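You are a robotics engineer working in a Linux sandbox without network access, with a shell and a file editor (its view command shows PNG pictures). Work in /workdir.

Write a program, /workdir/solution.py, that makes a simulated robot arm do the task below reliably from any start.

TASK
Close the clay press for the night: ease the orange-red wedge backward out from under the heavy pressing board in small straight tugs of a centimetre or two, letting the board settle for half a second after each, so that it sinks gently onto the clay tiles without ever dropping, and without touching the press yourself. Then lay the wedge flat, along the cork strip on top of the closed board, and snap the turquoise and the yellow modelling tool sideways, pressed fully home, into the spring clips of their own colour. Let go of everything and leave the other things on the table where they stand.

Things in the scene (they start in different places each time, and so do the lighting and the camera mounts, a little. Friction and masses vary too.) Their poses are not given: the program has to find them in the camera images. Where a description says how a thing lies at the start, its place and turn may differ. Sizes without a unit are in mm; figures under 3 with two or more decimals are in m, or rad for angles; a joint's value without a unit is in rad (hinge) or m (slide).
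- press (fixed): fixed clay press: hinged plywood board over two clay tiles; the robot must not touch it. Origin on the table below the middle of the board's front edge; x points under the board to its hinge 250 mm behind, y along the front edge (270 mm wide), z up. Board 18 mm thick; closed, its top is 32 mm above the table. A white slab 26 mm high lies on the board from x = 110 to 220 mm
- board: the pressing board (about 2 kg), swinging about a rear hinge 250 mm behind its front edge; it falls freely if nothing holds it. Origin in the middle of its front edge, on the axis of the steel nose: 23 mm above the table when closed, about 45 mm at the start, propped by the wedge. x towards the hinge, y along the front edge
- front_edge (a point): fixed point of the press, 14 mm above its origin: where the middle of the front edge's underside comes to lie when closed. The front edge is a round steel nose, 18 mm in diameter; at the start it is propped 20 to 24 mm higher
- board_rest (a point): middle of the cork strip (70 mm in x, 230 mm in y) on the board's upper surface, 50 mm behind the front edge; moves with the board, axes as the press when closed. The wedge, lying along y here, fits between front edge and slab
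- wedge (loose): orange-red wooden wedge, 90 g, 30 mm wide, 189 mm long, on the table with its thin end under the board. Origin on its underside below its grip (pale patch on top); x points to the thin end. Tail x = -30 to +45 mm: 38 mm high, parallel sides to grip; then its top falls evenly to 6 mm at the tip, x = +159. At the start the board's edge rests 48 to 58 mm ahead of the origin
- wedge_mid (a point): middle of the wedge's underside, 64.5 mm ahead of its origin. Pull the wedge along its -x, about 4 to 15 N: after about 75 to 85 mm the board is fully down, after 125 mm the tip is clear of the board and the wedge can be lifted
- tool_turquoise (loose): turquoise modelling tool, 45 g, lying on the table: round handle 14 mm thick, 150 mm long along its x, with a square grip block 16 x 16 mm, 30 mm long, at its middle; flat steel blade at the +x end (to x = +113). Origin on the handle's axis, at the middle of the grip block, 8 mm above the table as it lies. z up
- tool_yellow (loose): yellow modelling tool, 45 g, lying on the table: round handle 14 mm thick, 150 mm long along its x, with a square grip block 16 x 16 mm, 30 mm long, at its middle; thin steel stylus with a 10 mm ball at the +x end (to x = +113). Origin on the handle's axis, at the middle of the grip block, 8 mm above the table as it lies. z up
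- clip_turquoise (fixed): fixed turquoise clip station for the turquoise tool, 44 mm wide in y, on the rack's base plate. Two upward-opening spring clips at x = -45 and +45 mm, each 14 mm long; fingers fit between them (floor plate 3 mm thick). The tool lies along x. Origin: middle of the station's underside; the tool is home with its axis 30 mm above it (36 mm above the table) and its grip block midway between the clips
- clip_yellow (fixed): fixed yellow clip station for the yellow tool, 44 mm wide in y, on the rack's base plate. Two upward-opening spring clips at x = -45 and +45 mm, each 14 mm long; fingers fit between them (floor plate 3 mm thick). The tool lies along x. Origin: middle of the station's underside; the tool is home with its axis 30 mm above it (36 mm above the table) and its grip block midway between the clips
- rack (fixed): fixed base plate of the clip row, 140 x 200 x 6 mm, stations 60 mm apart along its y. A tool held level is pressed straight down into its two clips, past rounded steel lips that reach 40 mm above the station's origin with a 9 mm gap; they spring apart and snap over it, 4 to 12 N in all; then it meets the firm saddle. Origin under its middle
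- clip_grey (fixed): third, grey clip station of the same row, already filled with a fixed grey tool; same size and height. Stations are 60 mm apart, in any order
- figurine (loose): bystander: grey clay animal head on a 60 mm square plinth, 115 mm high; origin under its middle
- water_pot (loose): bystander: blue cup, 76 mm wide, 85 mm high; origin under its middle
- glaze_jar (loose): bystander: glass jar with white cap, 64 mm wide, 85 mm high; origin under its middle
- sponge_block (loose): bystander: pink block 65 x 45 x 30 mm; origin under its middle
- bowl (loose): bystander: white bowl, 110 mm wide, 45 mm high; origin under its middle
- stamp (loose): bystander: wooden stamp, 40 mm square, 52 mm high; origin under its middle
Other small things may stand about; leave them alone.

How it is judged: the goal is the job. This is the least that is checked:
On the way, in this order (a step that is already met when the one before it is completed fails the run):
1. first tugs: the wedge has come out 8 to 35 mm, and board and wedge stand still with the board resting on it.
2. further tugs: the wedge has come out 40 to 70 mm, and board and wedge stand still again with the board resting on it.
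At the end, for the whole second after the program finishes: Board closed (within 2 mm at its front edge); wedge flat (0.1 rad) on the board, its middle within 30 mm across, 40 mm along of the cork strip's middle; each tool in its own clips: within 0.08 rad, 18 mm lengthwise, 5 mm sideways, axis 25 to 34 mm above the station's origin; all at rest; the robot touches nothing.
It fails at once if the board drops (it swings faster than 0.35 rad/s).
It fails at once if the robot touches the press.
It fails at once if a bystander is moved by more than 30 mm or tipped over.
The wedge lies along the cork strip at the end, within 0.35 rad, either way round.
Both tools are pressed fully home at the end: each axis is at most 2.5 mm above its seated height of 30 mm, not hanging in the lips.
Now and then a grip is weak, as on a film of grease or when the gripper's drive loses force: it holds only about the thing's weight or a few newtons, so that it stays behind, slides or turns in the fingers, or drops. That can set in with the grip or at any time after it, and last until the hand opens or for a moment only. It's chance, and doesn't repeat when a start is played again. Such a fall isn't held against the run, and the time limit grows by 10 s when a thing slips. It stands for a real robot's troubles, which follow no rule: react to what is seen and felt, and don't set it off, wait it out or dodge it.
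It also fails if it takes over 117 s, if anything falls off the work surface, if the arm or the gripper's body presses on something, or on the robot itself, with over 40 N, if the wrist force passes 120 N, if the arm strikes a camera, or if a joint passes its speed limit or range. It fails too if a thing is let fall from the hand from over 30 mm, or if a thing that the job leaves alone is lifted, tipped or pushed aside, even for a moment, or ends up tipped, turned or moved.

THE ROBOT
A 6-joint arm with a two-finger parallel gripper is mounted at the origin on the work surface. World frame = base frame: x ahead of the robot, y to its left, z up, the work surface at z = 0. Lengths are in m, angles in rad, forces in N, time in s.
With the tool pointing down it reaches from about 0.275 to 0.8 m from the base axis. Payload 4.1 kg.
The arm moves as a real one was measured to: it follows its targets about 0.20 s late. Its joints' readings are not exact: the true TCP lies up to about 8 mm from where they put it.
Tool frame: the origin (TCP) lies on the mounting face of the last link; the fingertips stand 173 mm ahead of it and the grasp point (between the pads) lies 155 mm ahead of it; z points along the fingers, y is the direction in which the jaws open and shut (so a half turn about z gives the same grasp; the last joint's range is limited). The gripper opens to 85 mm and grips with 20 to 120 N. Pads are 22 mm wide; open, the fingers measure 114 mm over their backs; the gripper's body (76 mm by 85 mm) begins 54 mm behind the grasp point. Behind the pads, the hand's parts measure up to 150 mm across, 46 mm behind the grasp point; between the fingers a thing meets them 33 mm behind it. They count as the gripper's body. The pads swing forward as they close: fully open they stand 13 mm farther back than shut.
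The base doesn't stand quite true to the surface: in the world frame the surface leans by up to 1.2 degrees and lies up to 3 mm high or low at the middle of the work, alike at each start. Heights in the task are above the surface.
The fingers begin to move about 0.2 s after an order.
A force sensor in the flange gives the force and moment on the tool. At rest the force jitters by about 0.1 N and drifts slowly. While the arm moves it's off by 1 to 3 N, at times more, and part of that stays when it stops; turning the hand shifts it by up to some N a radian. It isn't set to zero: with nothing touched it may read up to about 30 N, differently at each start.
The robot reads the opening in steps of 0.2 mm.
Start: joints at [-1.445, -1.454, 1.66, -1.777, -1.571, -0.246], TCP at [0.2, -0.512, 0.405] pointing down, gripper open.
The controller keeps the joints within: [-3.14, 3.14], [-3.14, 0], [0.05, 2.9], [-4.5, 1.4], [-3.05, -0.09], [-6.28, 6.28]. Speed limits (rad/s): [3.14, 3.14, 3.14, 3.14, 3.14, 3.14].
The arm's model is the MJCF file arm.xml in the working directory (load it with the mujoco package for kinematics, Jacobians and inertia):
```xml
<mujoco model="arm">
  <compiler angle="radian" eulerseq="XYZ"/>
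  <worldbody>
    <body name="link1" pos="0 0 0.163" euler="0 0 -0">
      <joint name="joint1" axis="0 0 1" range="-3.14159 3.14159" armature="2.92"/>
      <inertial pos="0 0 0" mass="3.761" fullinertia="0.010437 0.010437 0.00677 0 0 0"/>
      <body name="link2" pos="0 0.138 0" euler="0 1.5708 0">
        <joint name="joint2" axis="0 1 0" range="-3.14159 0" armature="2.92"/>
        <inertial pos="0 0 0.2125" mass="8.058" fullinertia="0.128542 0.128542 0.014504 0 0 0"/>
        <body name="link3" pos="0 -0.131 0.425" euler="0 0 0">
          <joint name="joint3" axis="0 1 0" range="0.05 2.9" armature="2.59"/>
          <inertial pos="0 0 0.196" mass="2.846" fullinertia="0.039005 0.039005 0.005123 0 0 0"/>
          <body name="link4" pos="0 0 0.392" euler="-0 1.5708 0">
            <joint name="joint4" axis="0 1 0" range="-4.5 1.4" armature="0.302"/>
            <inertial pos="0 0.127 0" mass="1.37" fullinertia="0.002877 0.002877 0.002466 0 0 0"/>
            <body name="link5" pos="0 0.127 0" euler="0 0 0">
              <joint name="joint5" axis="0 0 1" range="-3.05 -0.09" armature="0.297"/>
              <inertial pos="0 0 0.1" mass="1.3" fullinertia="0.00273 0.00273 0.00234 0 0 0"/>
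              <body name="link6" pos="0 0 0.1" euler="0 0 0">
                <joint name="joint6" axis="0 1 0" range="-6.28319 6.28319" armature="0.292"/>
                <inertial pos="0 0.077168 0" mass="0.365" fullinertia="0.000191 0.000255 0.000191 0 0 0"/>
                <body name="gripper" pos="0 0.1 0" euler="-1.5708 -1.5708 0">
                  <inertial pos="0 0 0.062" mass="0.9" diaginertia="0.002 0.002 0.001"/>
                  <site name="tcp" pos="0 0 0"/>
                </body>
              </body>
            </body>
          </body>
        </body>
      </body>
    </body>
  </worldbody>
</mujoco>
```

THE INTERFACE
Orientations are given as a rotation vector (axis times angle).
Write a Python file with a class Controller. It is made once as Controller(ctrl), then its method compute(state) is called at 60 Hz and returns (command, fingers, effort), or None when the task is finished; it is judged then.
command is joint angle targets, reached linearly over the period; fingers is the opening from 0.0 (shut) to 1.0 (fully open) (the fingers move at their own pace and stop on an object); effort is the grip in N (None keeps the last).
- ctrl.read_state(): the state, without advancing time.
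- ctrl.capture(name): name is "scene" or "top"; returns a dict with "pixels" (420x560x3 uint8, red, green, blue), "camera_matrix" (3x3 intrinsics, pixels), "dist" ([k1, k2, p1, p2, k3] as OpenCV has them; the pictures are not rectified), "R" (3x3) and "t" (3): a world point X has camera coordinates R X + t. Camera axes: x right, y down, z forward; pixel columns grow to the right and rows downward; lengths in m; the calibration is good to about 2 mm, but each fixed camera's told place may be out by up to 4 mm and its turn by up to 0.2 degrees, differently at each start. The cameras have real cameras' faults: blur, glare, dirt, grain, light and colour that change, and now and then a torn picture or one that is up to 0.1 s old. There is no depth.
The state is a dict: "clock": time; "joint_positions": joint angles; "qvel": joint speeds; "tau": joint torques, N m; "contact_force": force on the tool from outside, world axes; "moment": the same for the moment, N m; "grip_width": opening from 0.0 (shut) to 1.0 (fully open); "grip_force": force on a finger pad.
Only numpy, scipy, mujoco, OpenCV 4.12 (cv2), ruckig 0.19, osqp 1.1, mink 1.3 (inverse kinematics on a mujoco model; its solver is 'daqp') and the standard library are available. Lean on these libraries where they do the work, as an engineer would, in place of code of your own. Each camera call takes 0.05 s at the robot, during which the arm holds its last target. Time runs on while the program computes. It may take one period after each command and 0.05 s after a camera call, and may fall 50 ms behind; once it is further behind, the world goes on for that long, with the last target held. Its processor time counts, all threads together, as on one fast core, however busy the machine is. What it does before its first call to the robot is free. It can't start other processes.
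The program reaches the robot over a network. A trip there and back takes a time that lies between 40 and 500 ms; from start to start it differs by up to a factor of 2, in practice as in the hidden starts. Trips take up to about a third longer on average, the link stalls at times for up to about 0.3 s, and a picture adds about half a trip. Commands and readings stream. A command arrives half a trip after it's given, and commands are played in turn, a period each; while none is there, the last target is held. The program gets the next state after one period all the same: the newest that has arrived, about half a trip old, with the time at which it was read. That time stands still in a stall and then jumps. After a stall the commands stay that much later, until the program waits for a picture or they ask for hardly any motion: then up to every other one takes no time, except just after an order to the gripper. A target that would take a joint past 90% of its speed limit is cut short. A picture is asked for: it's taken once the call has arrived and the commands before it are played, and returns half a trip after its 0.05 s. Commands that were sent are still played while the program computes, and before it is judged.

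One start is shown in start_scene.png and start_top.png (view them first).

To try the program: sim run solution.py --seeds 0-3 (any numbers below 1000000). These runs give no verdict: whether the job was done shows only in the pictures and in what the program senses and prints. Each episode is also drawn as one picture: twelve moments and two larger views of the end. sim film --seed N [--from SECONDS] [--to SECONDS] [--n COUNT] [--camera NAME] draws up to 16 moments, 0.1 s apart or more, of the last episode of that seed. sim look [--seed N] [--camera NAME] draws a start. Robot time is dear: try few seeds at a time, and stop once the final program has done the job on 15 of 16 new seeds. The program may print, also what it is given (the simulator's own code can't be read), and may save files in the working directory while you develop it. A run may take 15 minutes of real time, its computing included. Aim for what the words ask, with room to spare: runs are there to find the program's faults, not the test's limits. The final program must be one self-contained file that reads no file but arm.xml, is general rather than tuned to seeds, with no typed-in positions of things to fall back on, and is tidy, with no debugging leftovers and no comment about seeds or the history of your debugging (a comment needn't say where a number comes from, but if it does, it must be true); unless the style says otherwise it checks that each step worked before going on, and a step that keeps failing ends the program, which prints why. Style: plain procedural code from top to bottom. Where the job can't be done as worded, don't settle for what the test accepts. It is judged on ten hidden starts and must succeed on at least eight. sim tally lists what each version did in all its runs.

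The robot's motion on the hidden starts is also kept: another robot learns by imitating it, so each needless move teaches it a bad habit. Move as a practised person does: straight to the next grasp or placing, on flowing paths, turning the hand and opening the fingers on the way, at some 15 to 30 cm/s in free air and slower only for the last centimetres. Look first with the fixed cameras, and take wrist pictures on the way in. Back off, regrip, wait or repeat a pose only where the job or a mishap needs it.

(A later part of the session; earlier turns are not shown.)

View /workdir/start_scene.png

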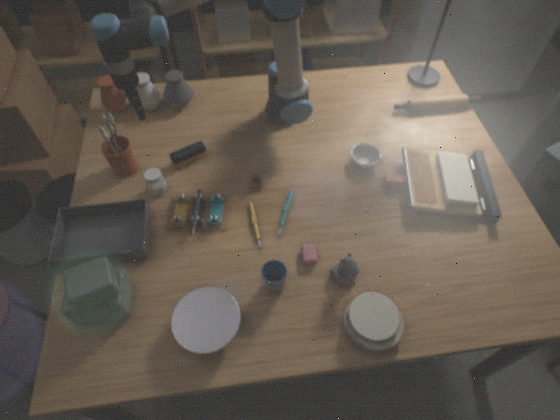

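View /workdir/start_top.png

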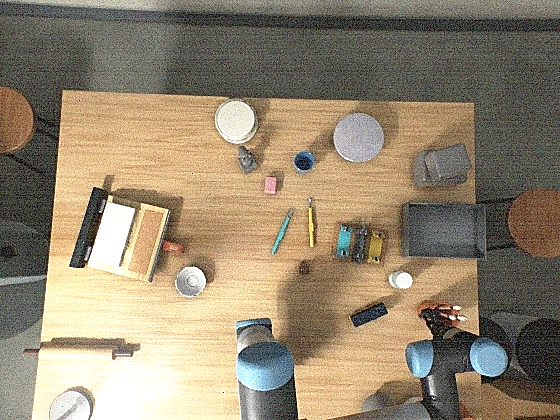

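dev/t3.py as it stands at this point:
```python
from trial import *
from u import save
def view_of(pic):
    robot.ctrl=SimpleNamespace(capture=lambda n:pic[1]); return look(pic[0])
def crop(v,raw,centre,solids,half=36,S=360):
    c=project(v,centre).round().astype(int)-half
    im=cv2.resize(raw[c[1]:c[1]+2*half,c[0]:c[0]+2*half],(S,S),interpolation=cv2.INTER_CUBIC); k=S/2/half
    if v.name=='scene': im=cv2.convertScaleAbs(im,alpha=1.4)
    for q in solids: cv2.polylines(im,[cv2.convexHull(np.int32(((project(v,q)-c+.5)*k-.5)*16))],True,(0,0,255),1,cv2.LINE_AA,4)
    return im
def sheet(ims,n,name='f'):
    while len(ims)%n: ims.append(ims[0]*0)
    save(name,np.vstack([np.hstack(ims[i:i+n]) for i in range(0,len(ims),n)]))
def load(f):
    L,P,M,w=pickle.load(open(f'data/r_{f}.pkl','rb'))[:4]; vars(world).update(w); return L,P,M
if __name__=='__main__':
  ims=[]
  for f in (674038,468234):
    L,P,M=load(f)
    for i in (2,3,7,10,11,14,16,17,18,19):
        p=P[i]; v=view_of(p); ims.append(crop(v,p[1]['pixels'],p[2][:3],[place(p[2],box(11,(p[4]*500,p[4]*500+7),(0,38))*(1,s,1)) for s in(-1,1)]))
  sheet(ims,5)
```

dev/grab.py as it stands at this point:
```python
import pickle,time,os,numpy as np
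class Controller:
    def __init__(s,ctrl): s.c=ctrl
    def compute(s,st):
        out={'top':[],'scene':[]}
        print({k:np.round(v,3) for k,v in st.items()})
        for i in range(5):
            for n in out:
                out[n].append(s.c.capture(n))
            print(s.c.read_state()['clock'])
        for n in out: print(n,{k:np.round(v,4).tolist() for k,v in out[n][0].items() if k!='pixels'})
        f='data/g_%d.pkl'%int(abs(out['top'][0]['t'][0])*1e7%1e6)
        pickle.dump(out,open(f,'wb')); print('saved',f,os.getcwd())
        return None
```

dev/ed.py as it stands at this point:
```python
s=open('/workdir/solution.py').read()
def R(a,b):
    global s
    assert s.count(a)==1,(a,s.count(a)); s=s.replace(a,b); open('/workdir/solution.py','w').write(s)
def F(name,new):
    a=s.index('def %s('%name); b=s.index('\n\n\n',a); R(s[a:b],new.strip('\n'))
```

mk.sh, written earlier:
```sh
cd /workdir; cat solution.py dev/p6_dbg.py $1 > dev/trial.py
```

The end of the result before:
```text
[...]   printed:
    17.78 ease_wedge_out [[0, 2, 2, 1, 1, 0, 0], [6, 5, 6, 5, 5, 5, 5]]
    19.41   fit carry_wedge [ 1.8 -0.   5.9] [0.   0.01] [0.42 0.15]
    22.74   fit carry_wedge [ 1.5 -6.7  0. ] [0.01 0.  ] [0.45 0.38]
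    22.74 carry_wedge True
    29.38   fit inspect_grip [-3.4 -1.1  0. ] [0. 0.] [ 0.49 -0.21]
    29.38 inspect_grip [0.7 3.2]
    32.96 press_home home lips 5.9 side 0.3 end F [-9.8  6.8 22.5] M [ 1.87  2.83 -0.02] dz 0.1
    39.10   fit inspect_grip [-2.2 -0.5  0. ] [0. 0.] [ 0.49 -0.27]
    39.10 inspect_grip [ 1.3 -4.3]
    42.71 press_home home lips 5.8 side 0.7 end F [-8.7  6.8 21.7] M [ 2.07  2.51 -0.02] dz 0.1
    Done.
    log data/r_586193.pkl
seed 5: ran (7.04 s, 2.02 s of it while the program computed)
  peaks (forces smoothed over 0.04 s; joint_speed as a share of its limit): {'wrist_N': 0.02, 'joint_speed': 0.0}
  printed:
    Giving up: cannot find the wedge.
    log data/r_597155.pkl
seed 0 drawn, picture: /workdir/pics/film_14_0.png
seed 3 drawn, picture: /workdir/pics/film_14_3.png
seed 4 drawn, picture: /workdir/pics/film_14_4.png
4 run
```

```bash
cd /workdir; cat > dev/t7.py <<'E'
from t3 import *
ims=[]
L,P,M=load(597155); print(world.board,world.wedge,local(at_height(world.board,0),world.wedge[:3]))
for p in P[:2]:
    v=view_of(p); ims+=[crop(v,p[1]['pixels'],place(world.board,(.06,0,0)),[place(world.board,q) for _,q in BOARD]+[place(world.wedge,q) for _,q in WEDGE],60,450)]
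    ims+=[crop(v,p[1]['pixels'],world.wedge[:3],[board_solid()]+[place(world.wedge,q) for _,q in WEDGE],26,450)]
for f in(555189,586193,674038,468234):
    L,P,M=load(f); p=[p for p in P if .045<p[2][2]<.06][0]; v=view_of(p)
    ims+=[crop(v,p[1]['pixels'],cork()[:3],[place(shifted(cork(),-WEDGE_MID),q) for _,q in WEDGE],42,450)]
sheet(ims,4)
E
python dev/t7.py
```

View /workdir/pics/f.png

```text
[ 0.333  -0.6561  0.045   0.0127  0.088   0.    ] [ 0.3065 -0.5993  0.      0.0127  0.      0.    ] [-0.0258  0.0571  0.    ]
```

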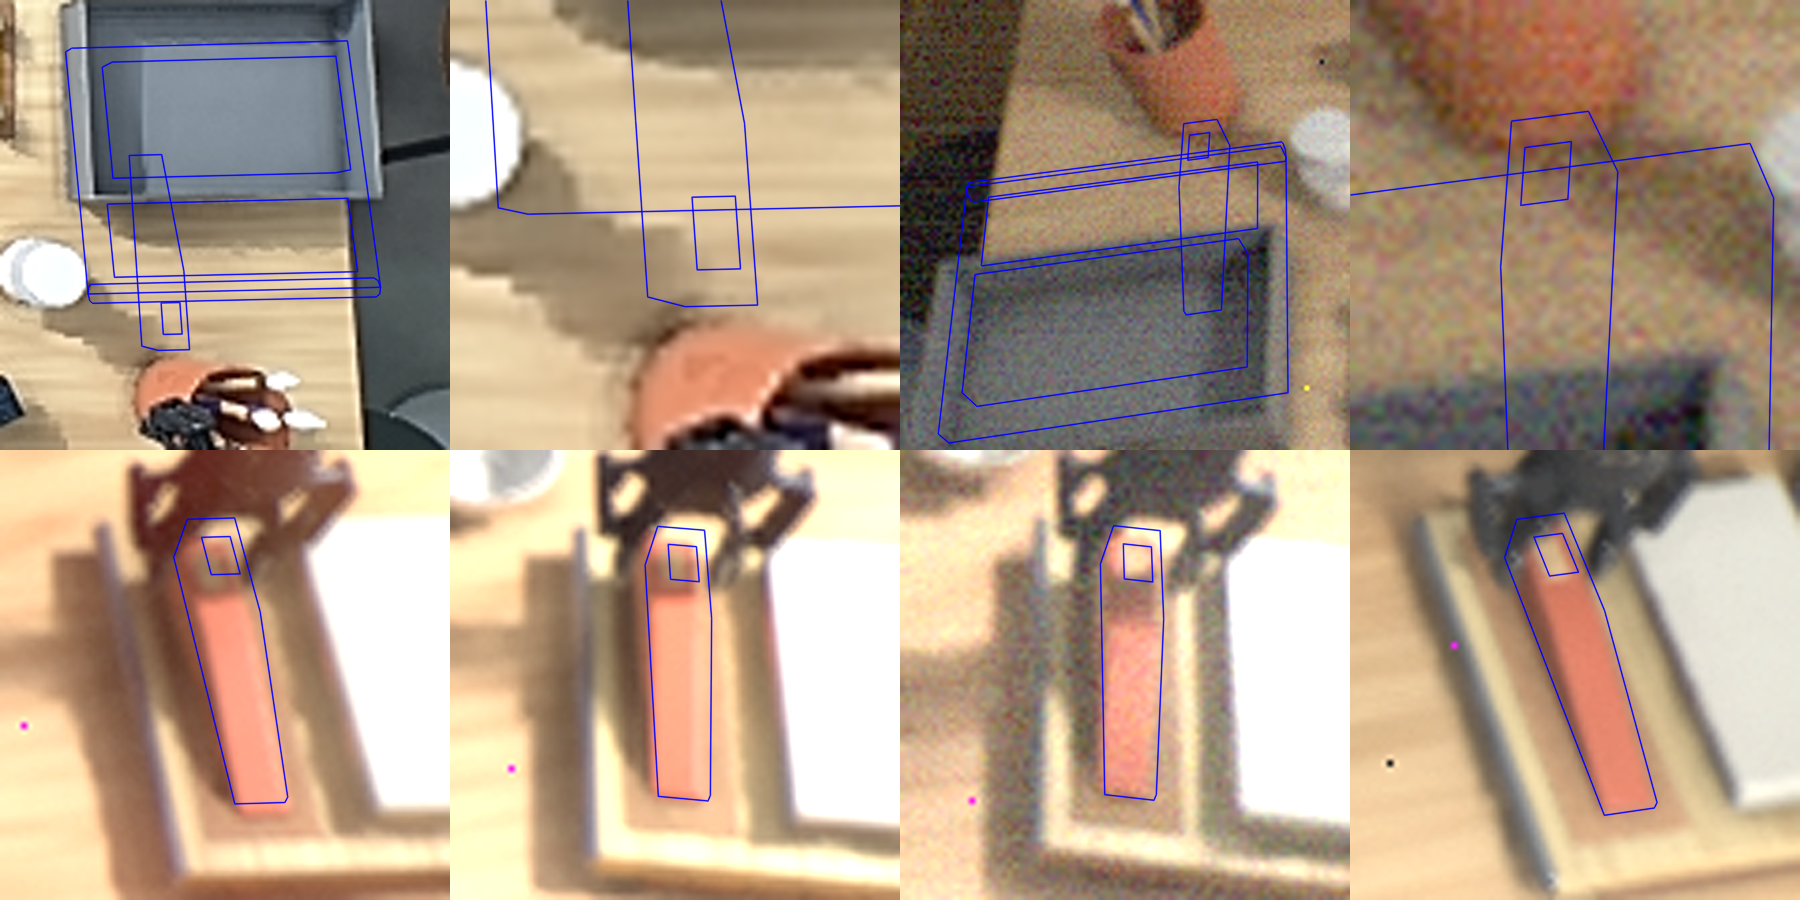

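```bash
cd /workdir; cat > dev/grab.py <<'E'
import pickle
class Controller:
    def __init__(s,ctrl): s.c=ctrl
    def compute(s,st):
        out={n:[s.c.capture(n)] for n in('top','scene')}
        f='data/g_%d.pkl'%int(abs(out['top'][0]['t'][0])*1e7%1e6)
        pickle.dump(out,open(f,'wb')); print(f)
E
sim run dev/grab.py --seeds 100-115 | grep -E "data/|^seed" | paste - - | cut -c1-70
cd dev; python - <<'E'
from ed import R,F
R("""    score, board, _ = search(views, [BOARD], 55 * MM, np.arange(0, 6.28, 0.13), 9 * MM, reach=(0.36, 0.72))
""","""    pattern = [("table", box((-95, 320), 165, 0)), ("beam", box((250, 295), 145, 0)),
               ("brown", box((-80, -10), 45, 0))] + BOARD   # the wedge's tail reddens the front
    score, board, _ = search(views, [pattern], 55 * MM, np.arange(0, 6.28, 0.13), 9 * MM, reach=(0.36, 0.72))
""")
R('''"steel": (-0.18, -0.28, -0.08),''','''"steel": (-0.18, -0.28, -0.08), "beam": (-0.1, -0.25, -0.22),''')
R("[rest], (X, Y, YAW), WEDGE","[rest], (X, Y), WEDGE")
E
cd ..; sh dev/mk.sh
cat > dev/t8.py <<'E'
from t3 import *
import trial,glob,time
D={}
for f in sorted(glob.glob('data/[gr]_*.pkl')):
    d=pickle.load(open(f,'rb')); D[f[5:-4]]={n:d[n][0] for n in d} if 'g_' in f else {p[0]:p[1] for p in d[1][:2]}
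s0=trial.search; sc=[]
def ss(views,*a,**k):
    r=s0(views,*a,**k)
    V=[]
    for v in views:
        im=v.image.copy(); pts=np.vstack([q for _,q in a[0][0]])*(1,1,0)
        cv2.fillConvexPoly(im,outline(v,place(r[1],pts)),np.median(im[150:300,150:400],(0,1)).tolist()); V.append(SimpleNamespace(**{**vars(v),'image':im}))
    sc.append('%.2f/%.2f'%(r[0],s0(V,*a,**k)[0])); return r
trial.search=ss; ims=[]
for k,d in D.items():
    robot.ctrl=SimpleNamespace(capture=lambda n:d[n]); sc.clear(); r=survey(); V=[look(n) for n in CAMERAS]
    wy=[fit([v],WEDGE,[world.wedge],(X,Y,YAW),WEDGE_CHANNELS,[board_solid()]) for v in V]
    print(k,r,*sc,world.board[[0,1,3]].round(2),(local(at_height(world.board,0),world.wedge[:3])[:2]*1e3).round(),np.round([w[0][3]-world.board[3] for w in wy],2),np.round([w[1]['orange'][0] for w in wy],2),world.rack[[0,1,3]].round(2),*[x[[0,1,3]].round(2) for x in world.tools.values()],[int(in_wedge_lane(c)) for c in COLOURS])
    for v in V: ims.append(crop(v,d[v.name]['pixels'],world.wedge[:3]+[0,0,.02],[place(world.board,q) for _,q in BOARD[::2]]+[place(world.wedge,q) for _,q in WEDGE],20,225))
sheet(ims,8)
E
OMP_NUM_THREADS=1 python dev/t8.py
```

View /workdir/pics/f.png

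```text
seed 100: ran (2.05 s)	    data/g_702671.pkl
seed 101: ran (2.18 s)	    data/g_508723.pkl
seed 102: ran (2.02 s)	    data/g_613139.pkl
seed 103: ran (2.2 s)	    data/g_554790.pkl
seed 104: ran (2.12 s)	    data/g_741742.pkl
seed 105: ran (2.09 s)	    data/g_482965.pkl
seed 106: ran (2.07 s)	    data/g_410028.pkl
seed 107: ran (1.94 s)	    data/g_780433.pkl
seed 108: ran (2.14 s)	    data/g_679395.pkl
seed 109: ran (2.09 s)	    data/g_922539.pkl
seed 110: ran (2.02 s)	    data/g_429886.pkl
seed 111: ran (2.02 s)	    data/g_624152.pkl
seed 112: ran (1.86 s)	    data/g_661882.pkl
seed 113: ran (2.12 s)	    data/g_385187.pkl
seed 114: ran (1.94 s)	    data/g_685691.pkl
seed 115: ran (2.34 s)	    data/g_500836.pkl
g_385187 None 0.74/0.41 0.59/0.44 0.69/0.37 0.56/0.37 [0.58 0.24 1.43] [-47.  -9.] [-0.01 -0.07] [0.32 0.33] [ 0.54 -0.27 -0.11] [ 0.47 -0.1   0.07] [0.41 0.12 3.29] [0, 0]
g_410028 None 0.80/0.46 0.55/0.49 0.76/0.38 0.58/0.34 [0.63 0.25 1.39] [-55. -13.] [0.28 0.02] [0.29 0.32] [ 0.44 -0.27  0.24] [0.48 0.   0.05] [ 0.49 -0.07  0.21] [0, 0]
g_429886 None 0.77/0.45 0.50/0.44 0.71/0.37 0.63/0.39 [0.54 0.31 1.4 ] [-48. -45.] [0.3  0.04] [0.35 0.27] [ 0.44 -0.36 -0.22] [ 0.48 -0.09 -0.17] [ 0.56 -0.02 -0.42] [0, 0]
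g_482965 None 0.72/0.40 0.52/0.42 0.67/0.38 0.60/0.45 [0.54 0.23 1.41] [-52.  31.] [0.35 0.08] [0.21 0.29] [ 0.43 -0.37 -0.15] [ 0.43 -0.14  0.16] [ 0.58 -0.06 -0.41] [0, 0]
g_500836 None 0.75/0.43 0.56/0.44 0.73/0.36 0.56/0.35 [0.64 0.22 1.5 ] [-56.   7.] [-0.09  0.02] [0.25 0.31] [ 0.57 -0.36 -0.02] [0.47 0.11 0.36] [ 0.57 -0.04  0.54] [0, 1]
g_508723 None 0.78/0.42 0.53/0.45 0.69/0.37 0.59/0.36 [0.56 0.38 1.42] [-50.  23.] [0.21 0.06] [0.26 0.29] [ 0.53 -0.26 -0.01] [ 0.55 -0.06  0.41] [0.46 0.01 0.21] [0, 0]
g_554790 None 0.72/0.39 0.52/0.43 0.65/0.36 0.55/0.37 [0.51 0.18 1.51] [-52. -40.] [0.32 0.07] [0.18 0.31] [ 0.47 -0.21 -0.03] [ 0.56  0.   -0.42] [ 0.48 -0.03  2.8 ] [1, 1]
g_613139 None 0.73/0.41 0.59/0.49 0.74/0.37 0.65/0.35 [0.51 0.27 1.34] [-54.  25.] [0.28 0.1 ] [0.2  0.33] [ 0.63 -0.25  0.14] [ 0.42 -0.04  0.12] [ 0.63 -0.06 -0.25] [0, 0]
g_624152 None 0.73/0.42 0.53/0.43 0.70/0.38 0.57/0.35 [0.56 0.33 1.44] [-57.  17.] [ 0.08 -0.01] [0.26 0.32] [ 0.48 -0.35 -0.21] [ 0.52 -0.09 -0.03] [ 0.53 -0.2  -0.27] [0, 0]
g_661882 None 0.76/0.44 0.59/0.47 0.72/0.38 0.54/0.35 [0.54 0.19 1.26] [-53.  28.] [ 0.11 -0.01] [0.21 0.26] [ 0.58 -0.33  0.23] [ 0.44 -0.03  0.22] [ 0.59 -0.1  -0.3 ] [1, 0]
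g_679395 None 0.77/0.40 0.56/0.49 0.75/0.37 0.53/0.35 [0.49 0.28 1.34] [-58. -10.] [-0.22  0.01] [0.19 0.34] [ 0.55 -0.3  -0.05] [ 0.46 -0.02 -0.36] [ 0.42 -0.11 -0.61] [0, 0]
g_685691 None 0.76/0.44 0.57/0.53 0.75/0.38 0.58/0.35 [0.59 0.21 1.46] [-52.  -4.] [0.03 0.12] [0.33 0.26] [ 0.45 -0.39  0.03] [ 0.61 -0.2   0.14] [ 0.58 -0.09 -0.22] [0, 0]
g_702671 None 0.77/0.39 0.56/0.47 0.72/0.36 0.55/0.31 [0.58 0.23 1.26] [-53.  23.] [0.06 0.07] [0.32 0.21] [ 0.59 -0.26  0.06] [ 0.42 -0.13  0.13] [ 0.55 -0.04 -0.29] [0, 0]
g_741742 None 0.73/0.43 0.58/0.47 0.73/0.38 0.58/0.35 [0.61 0.27 1.29] [-49.  15.] [0.16 0.09] [0.33 0.32] [ 0.6  -0.25  0.13] [ 0.59 -0.04  0.09] [ 0.46 -0.13  0.19] [0, 0]
g_780433 None 0.74/0.43 0.54/0.46 0.70/0.37 0.59/0.39 [0.64 0.21 1.47] [-59. -12.] [ 0.03 -0.03] [0.32 0.26] [ 0.5  -0.25 -0.23] [ 0.44 -0.09  0.15] [ 0.5  -0.02  0.04] [0, 1]
g_922539 the wedge 0.75/0.40 0.48/0.48 [ 0.33 -0.65  6.29] [-26.  48.] [-0.14 -0.43] [-0.07 -0.24] [ 0.46 -0.36  0.08] [ 0.44 -0.09  0.15] [ 0.5  -0.02  0.04] [0, 0]
r_468234 None 0.78/0.46 0.58/0.55 0.78/0.38 0.64/0.33 [0.62 0.24 1.53] [-54.  32.] [0.05 0.03] [0.34 0.32] [ 0.54 -0.37 -0.08] [ 0.45 -0.16  0.25] [0.43 0.08 0.1 ] [0, 0]
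r_555189 None 0.78/0.42 0.54/0.48 0.70/0.38 0.57/0.39 [0.57 0.29 1.42] [-53.  -8.] [0.31 0.05] [0.3  0.33] [ 0.5  -0.38 -0.04] [ 0.57 -0.19  0.32] [0.43 0.1  0.27] [0, 1]
r_586193 None 0.74/0.41 0.55/0.46 0.72/0.37 0.59/0.37 [0.5  0.32 1.27] [-53.  22.] [-0.06  0.1 ] [0.25 0.28] [ 0.49 -0.26 -0.04] [ 0.59 -0.12 -0.32] [ 0.49 -0.02  0.06] [0, 0]
r_597155 None 0.79/0.45 0.50/0.48 0.70/0.35 0.57/0.34 [0.61 0.28 1.33] [-52.  -4.] [-0.07 -0.02] [0.17 0.4 ] [ 0.56 -0.37 -0.03] [ 0.56 -0.07 -0.34] [0.46 0.04 0.29] [0, 1]
r_674038 None 0.75/0.42 0.55/0.46 0.66/0.38 0.54/0.33 [0.49 0.3  1.26] [-47.   9.] [0.03 0.04] [0.13 0.22] [ 0.56 -0.23  0.17] [ 0.55 -0.03  0.12] [0.43 0.01 0.27] [0, 0]
r_787388 None 0.78/0.44 0.60/0.44 0.70/0.38 0.59/0.37 [0.57 0.16 1.27] [-50. -34.] [0.03 0.  ] [0.38 0.35] [ 0.47 -0.38 -0.03] [ 0.49  0.01 -0.21] [ 0.59 -0.15  0.28] [1, 0]
```

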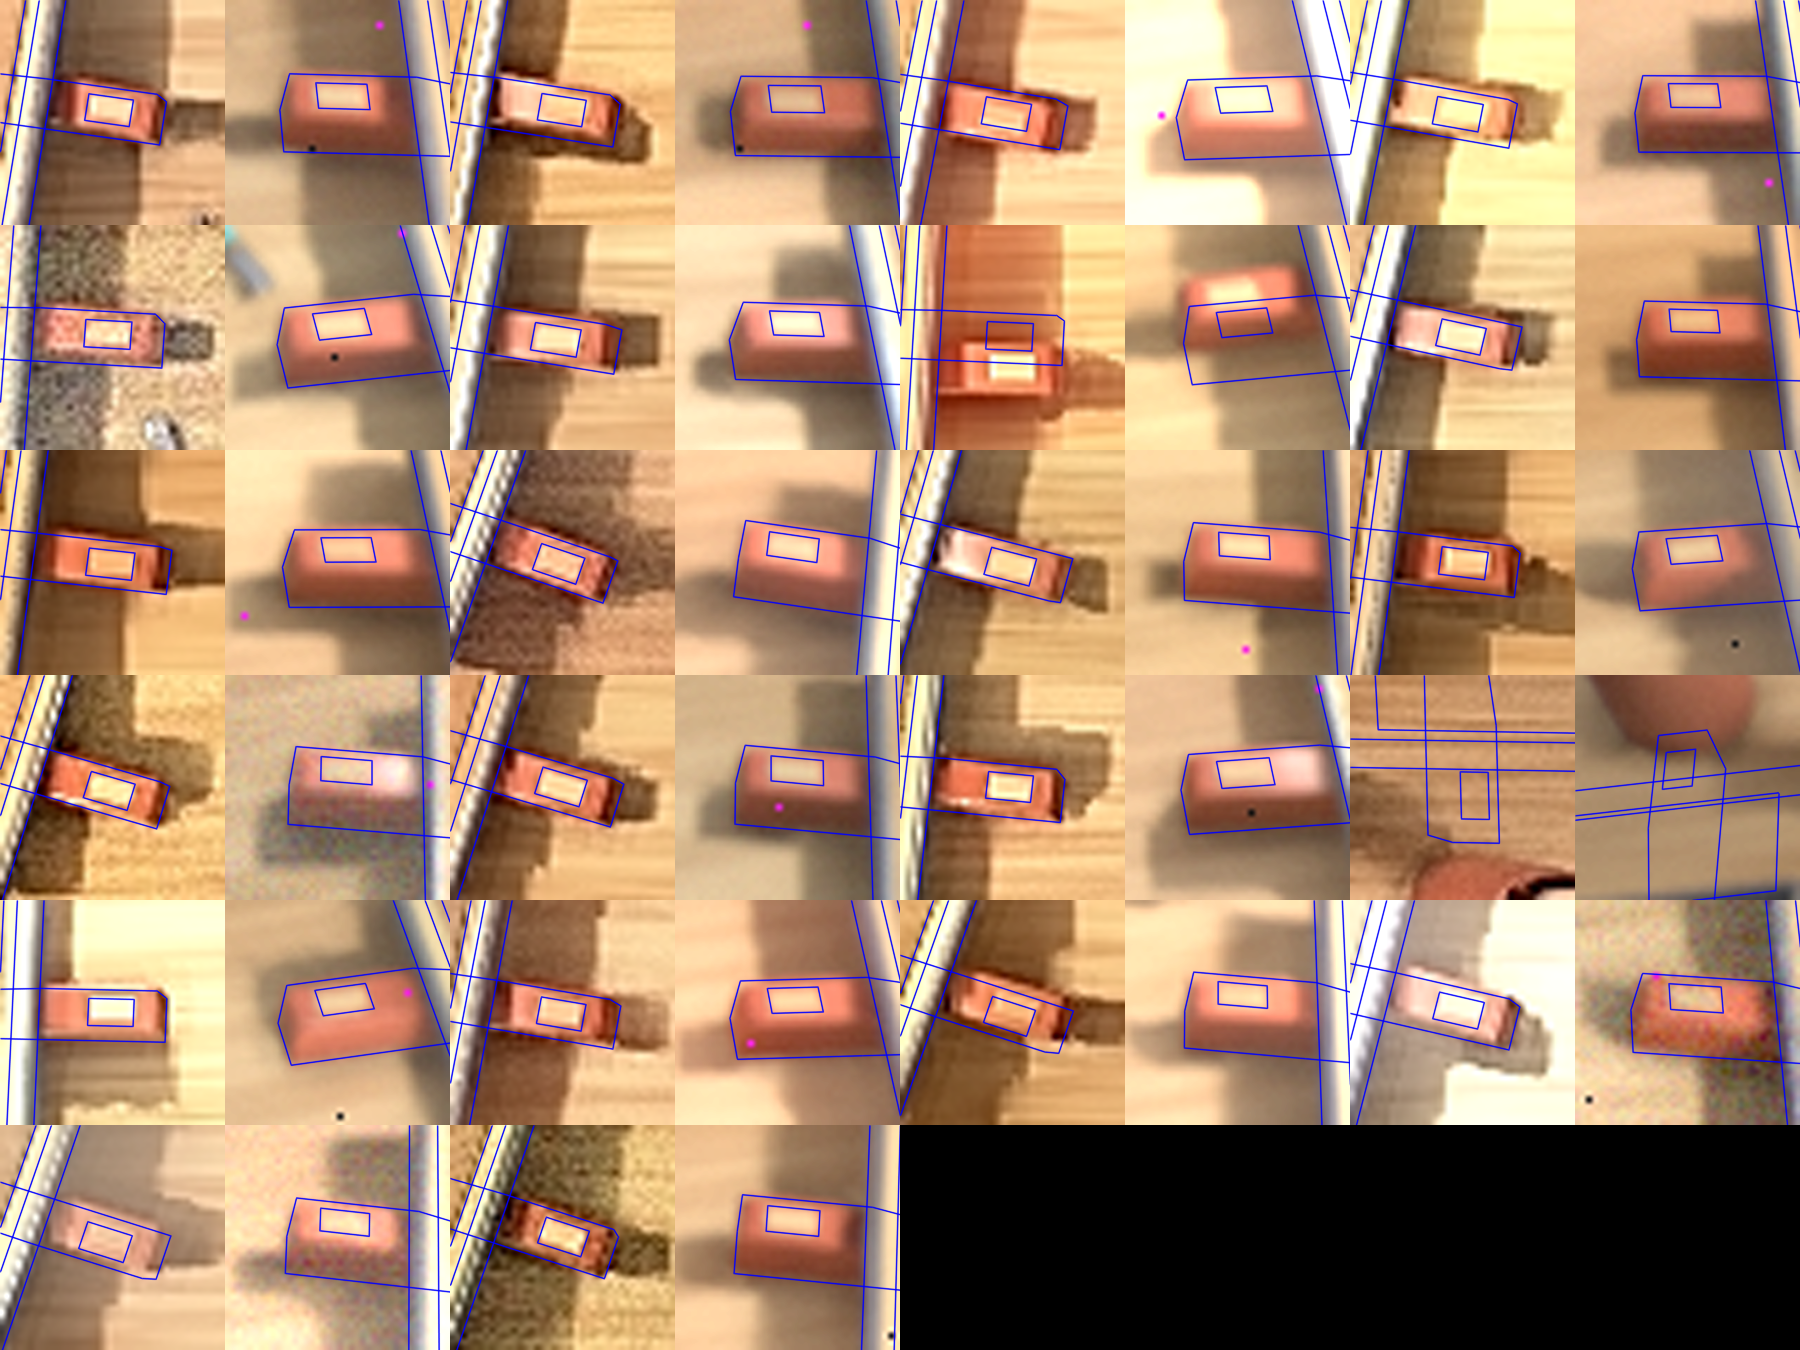

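```bash
cd /workdir/dev; python - <<'E'
from ed import R,F
R("cell, centre=(0.5, 0.0), reach=(0.32, 0.58)):","cell, channels=(1, 1, 1), centre=(0.5, 0.0), reach=(0.32, 0.58)):")
R("""        plan = cv2.remap(view.image, project(view, grid).astype(np.float32), None, cv2.INTER_LINEAR,
                         borderMode=cv2.BORDER_REPLICATE).transpose(2, 0, 1).copy()
""","""        plan = (sample(view, grid) * np.float32(channels)).transpose(2, 0, 1).copy()
""")
R("(*TINTS[paint], 1), shift=4)","tint, shift=4)")
R("""            cv2.fillConvexPoly(kernel""","""            tint = (*np.multiply(TINTS[paint], channels).tolist(), 1)
            cv2.fillConvexPoly(kernel""")
R("def search(",'''def sample(view, grid):
    """The picture's colours at a 2-D array of points."""
    return cv2.remap(view.image, project(view, grid).astype(np.float32), None, cv2.INTER_LINEAR,
                     borderMode=cv2.BORDER_REPLICATE)


def search(''')
E
cd ..; sh dev/mk.sh; cat > dev/t9.py <<'E'
from t3 import *
import glob
from multiprocessing import Pool
D={}
for f in sorted(glob.glob('data/[gr]_*.pkl')):
    d=pickle.load(open(f,'rb')); D[f[5:-4]]={n:d[n][0] for n in d} if 'g_' in f else {p[0]:p[1] for p in d[1][:2]}
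world.camera_shift={n:np.zeros(3) for n in CAMERAS}
beam=("beam", box((250, 295), 145, 0))
pats={'board':BOARD,'beam':[("table",box((-9,295),145,0)),beam]+BOARD,'full':[("table", box((-95, 320), 165, 0)),beam,("brown", box((-80, -10), 45, 0))]+BOARD}
C=list(product(pats,[(1,1,1),(1,.6,2),(2,.5,2),(1.5,.5,3),(1,.3,3)]))
def one(k):
    V=[view_of((n,D[k][n])) for n in CAMERAS]; o=[]
    for p,ch in C:
        a=([pats[p]],.055,np.arange(0,6.28,.13),.009,ch); r=search(V,*a[:2],np.arange(1.04,1.8,.13),*a[3:],centre=(.55,.35),reach=(.3,.35)); W=[]
        for v in V:
            im=v.image.copy(); cv2.fillConvexPoly(im,outline(v,place(r[1],box((-9,300),150,0))),np.median(im[150:300,150:400],(0,1)).tolist()); W.append(SimpleNamespace(**{**vars(v),'image':im}))
        o.append((r[0],max(search(W,*a,reach=(.36,.72))[0],search(V,*a[:2],np.arange(2.08,7,.13),*a[3:],reach=(.36,.72))[0])))
    return o
A=np.array(Pool(4).map(one,D))
for i,c in enumerate(C): print(c,A[:,i,0].min().round(2),A[:,i,1].max().round(2),(A[:,i,0]-A[:,i,1]).min().round(2))
E
OMP_NUM_THREADS=1 python dev/t9.py
```

```text
('board', (1, 1, 1)) 0.48 0.58 -0.06
('board', (1, 0.6, 2)) 0.33 0.61 -0.15
('board', (2, 0.5, 2)) 0.35 0.59 -0.16
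('board', (1.5, 0.5, 3)) 0.34 0.65 -0.21
('board', (1, 0.3, 3)) 0.33 0.7 -0.34
('beam', (1, 1, 1)) 0.46 0.55 -0.01
('beam', (1, 0.6, 2)) 0.41 0.72 -0.27
('beam', (2, 0.5, 2)) 0.34 0.66 -0.21
('beam', (1.5, 0.5, 3)) 0.41 0.74 -0.29
('beam', (1, 0.3, 3)) 0.44 0.77 -0.31
('full', (1, 1, 1)) 0.47 0.54 -0.02
('full', (1, 0.6, 2)) 0.39 0.59 -0.18
('full', (2, 0.5, 2)) 0.35 0.53 -0.09
('full', (1.5, 0.5, 3)) 0.37 0.63 -0.21
('full', (1, 0.3, 3)) 0.4 0.66 -0.25
```

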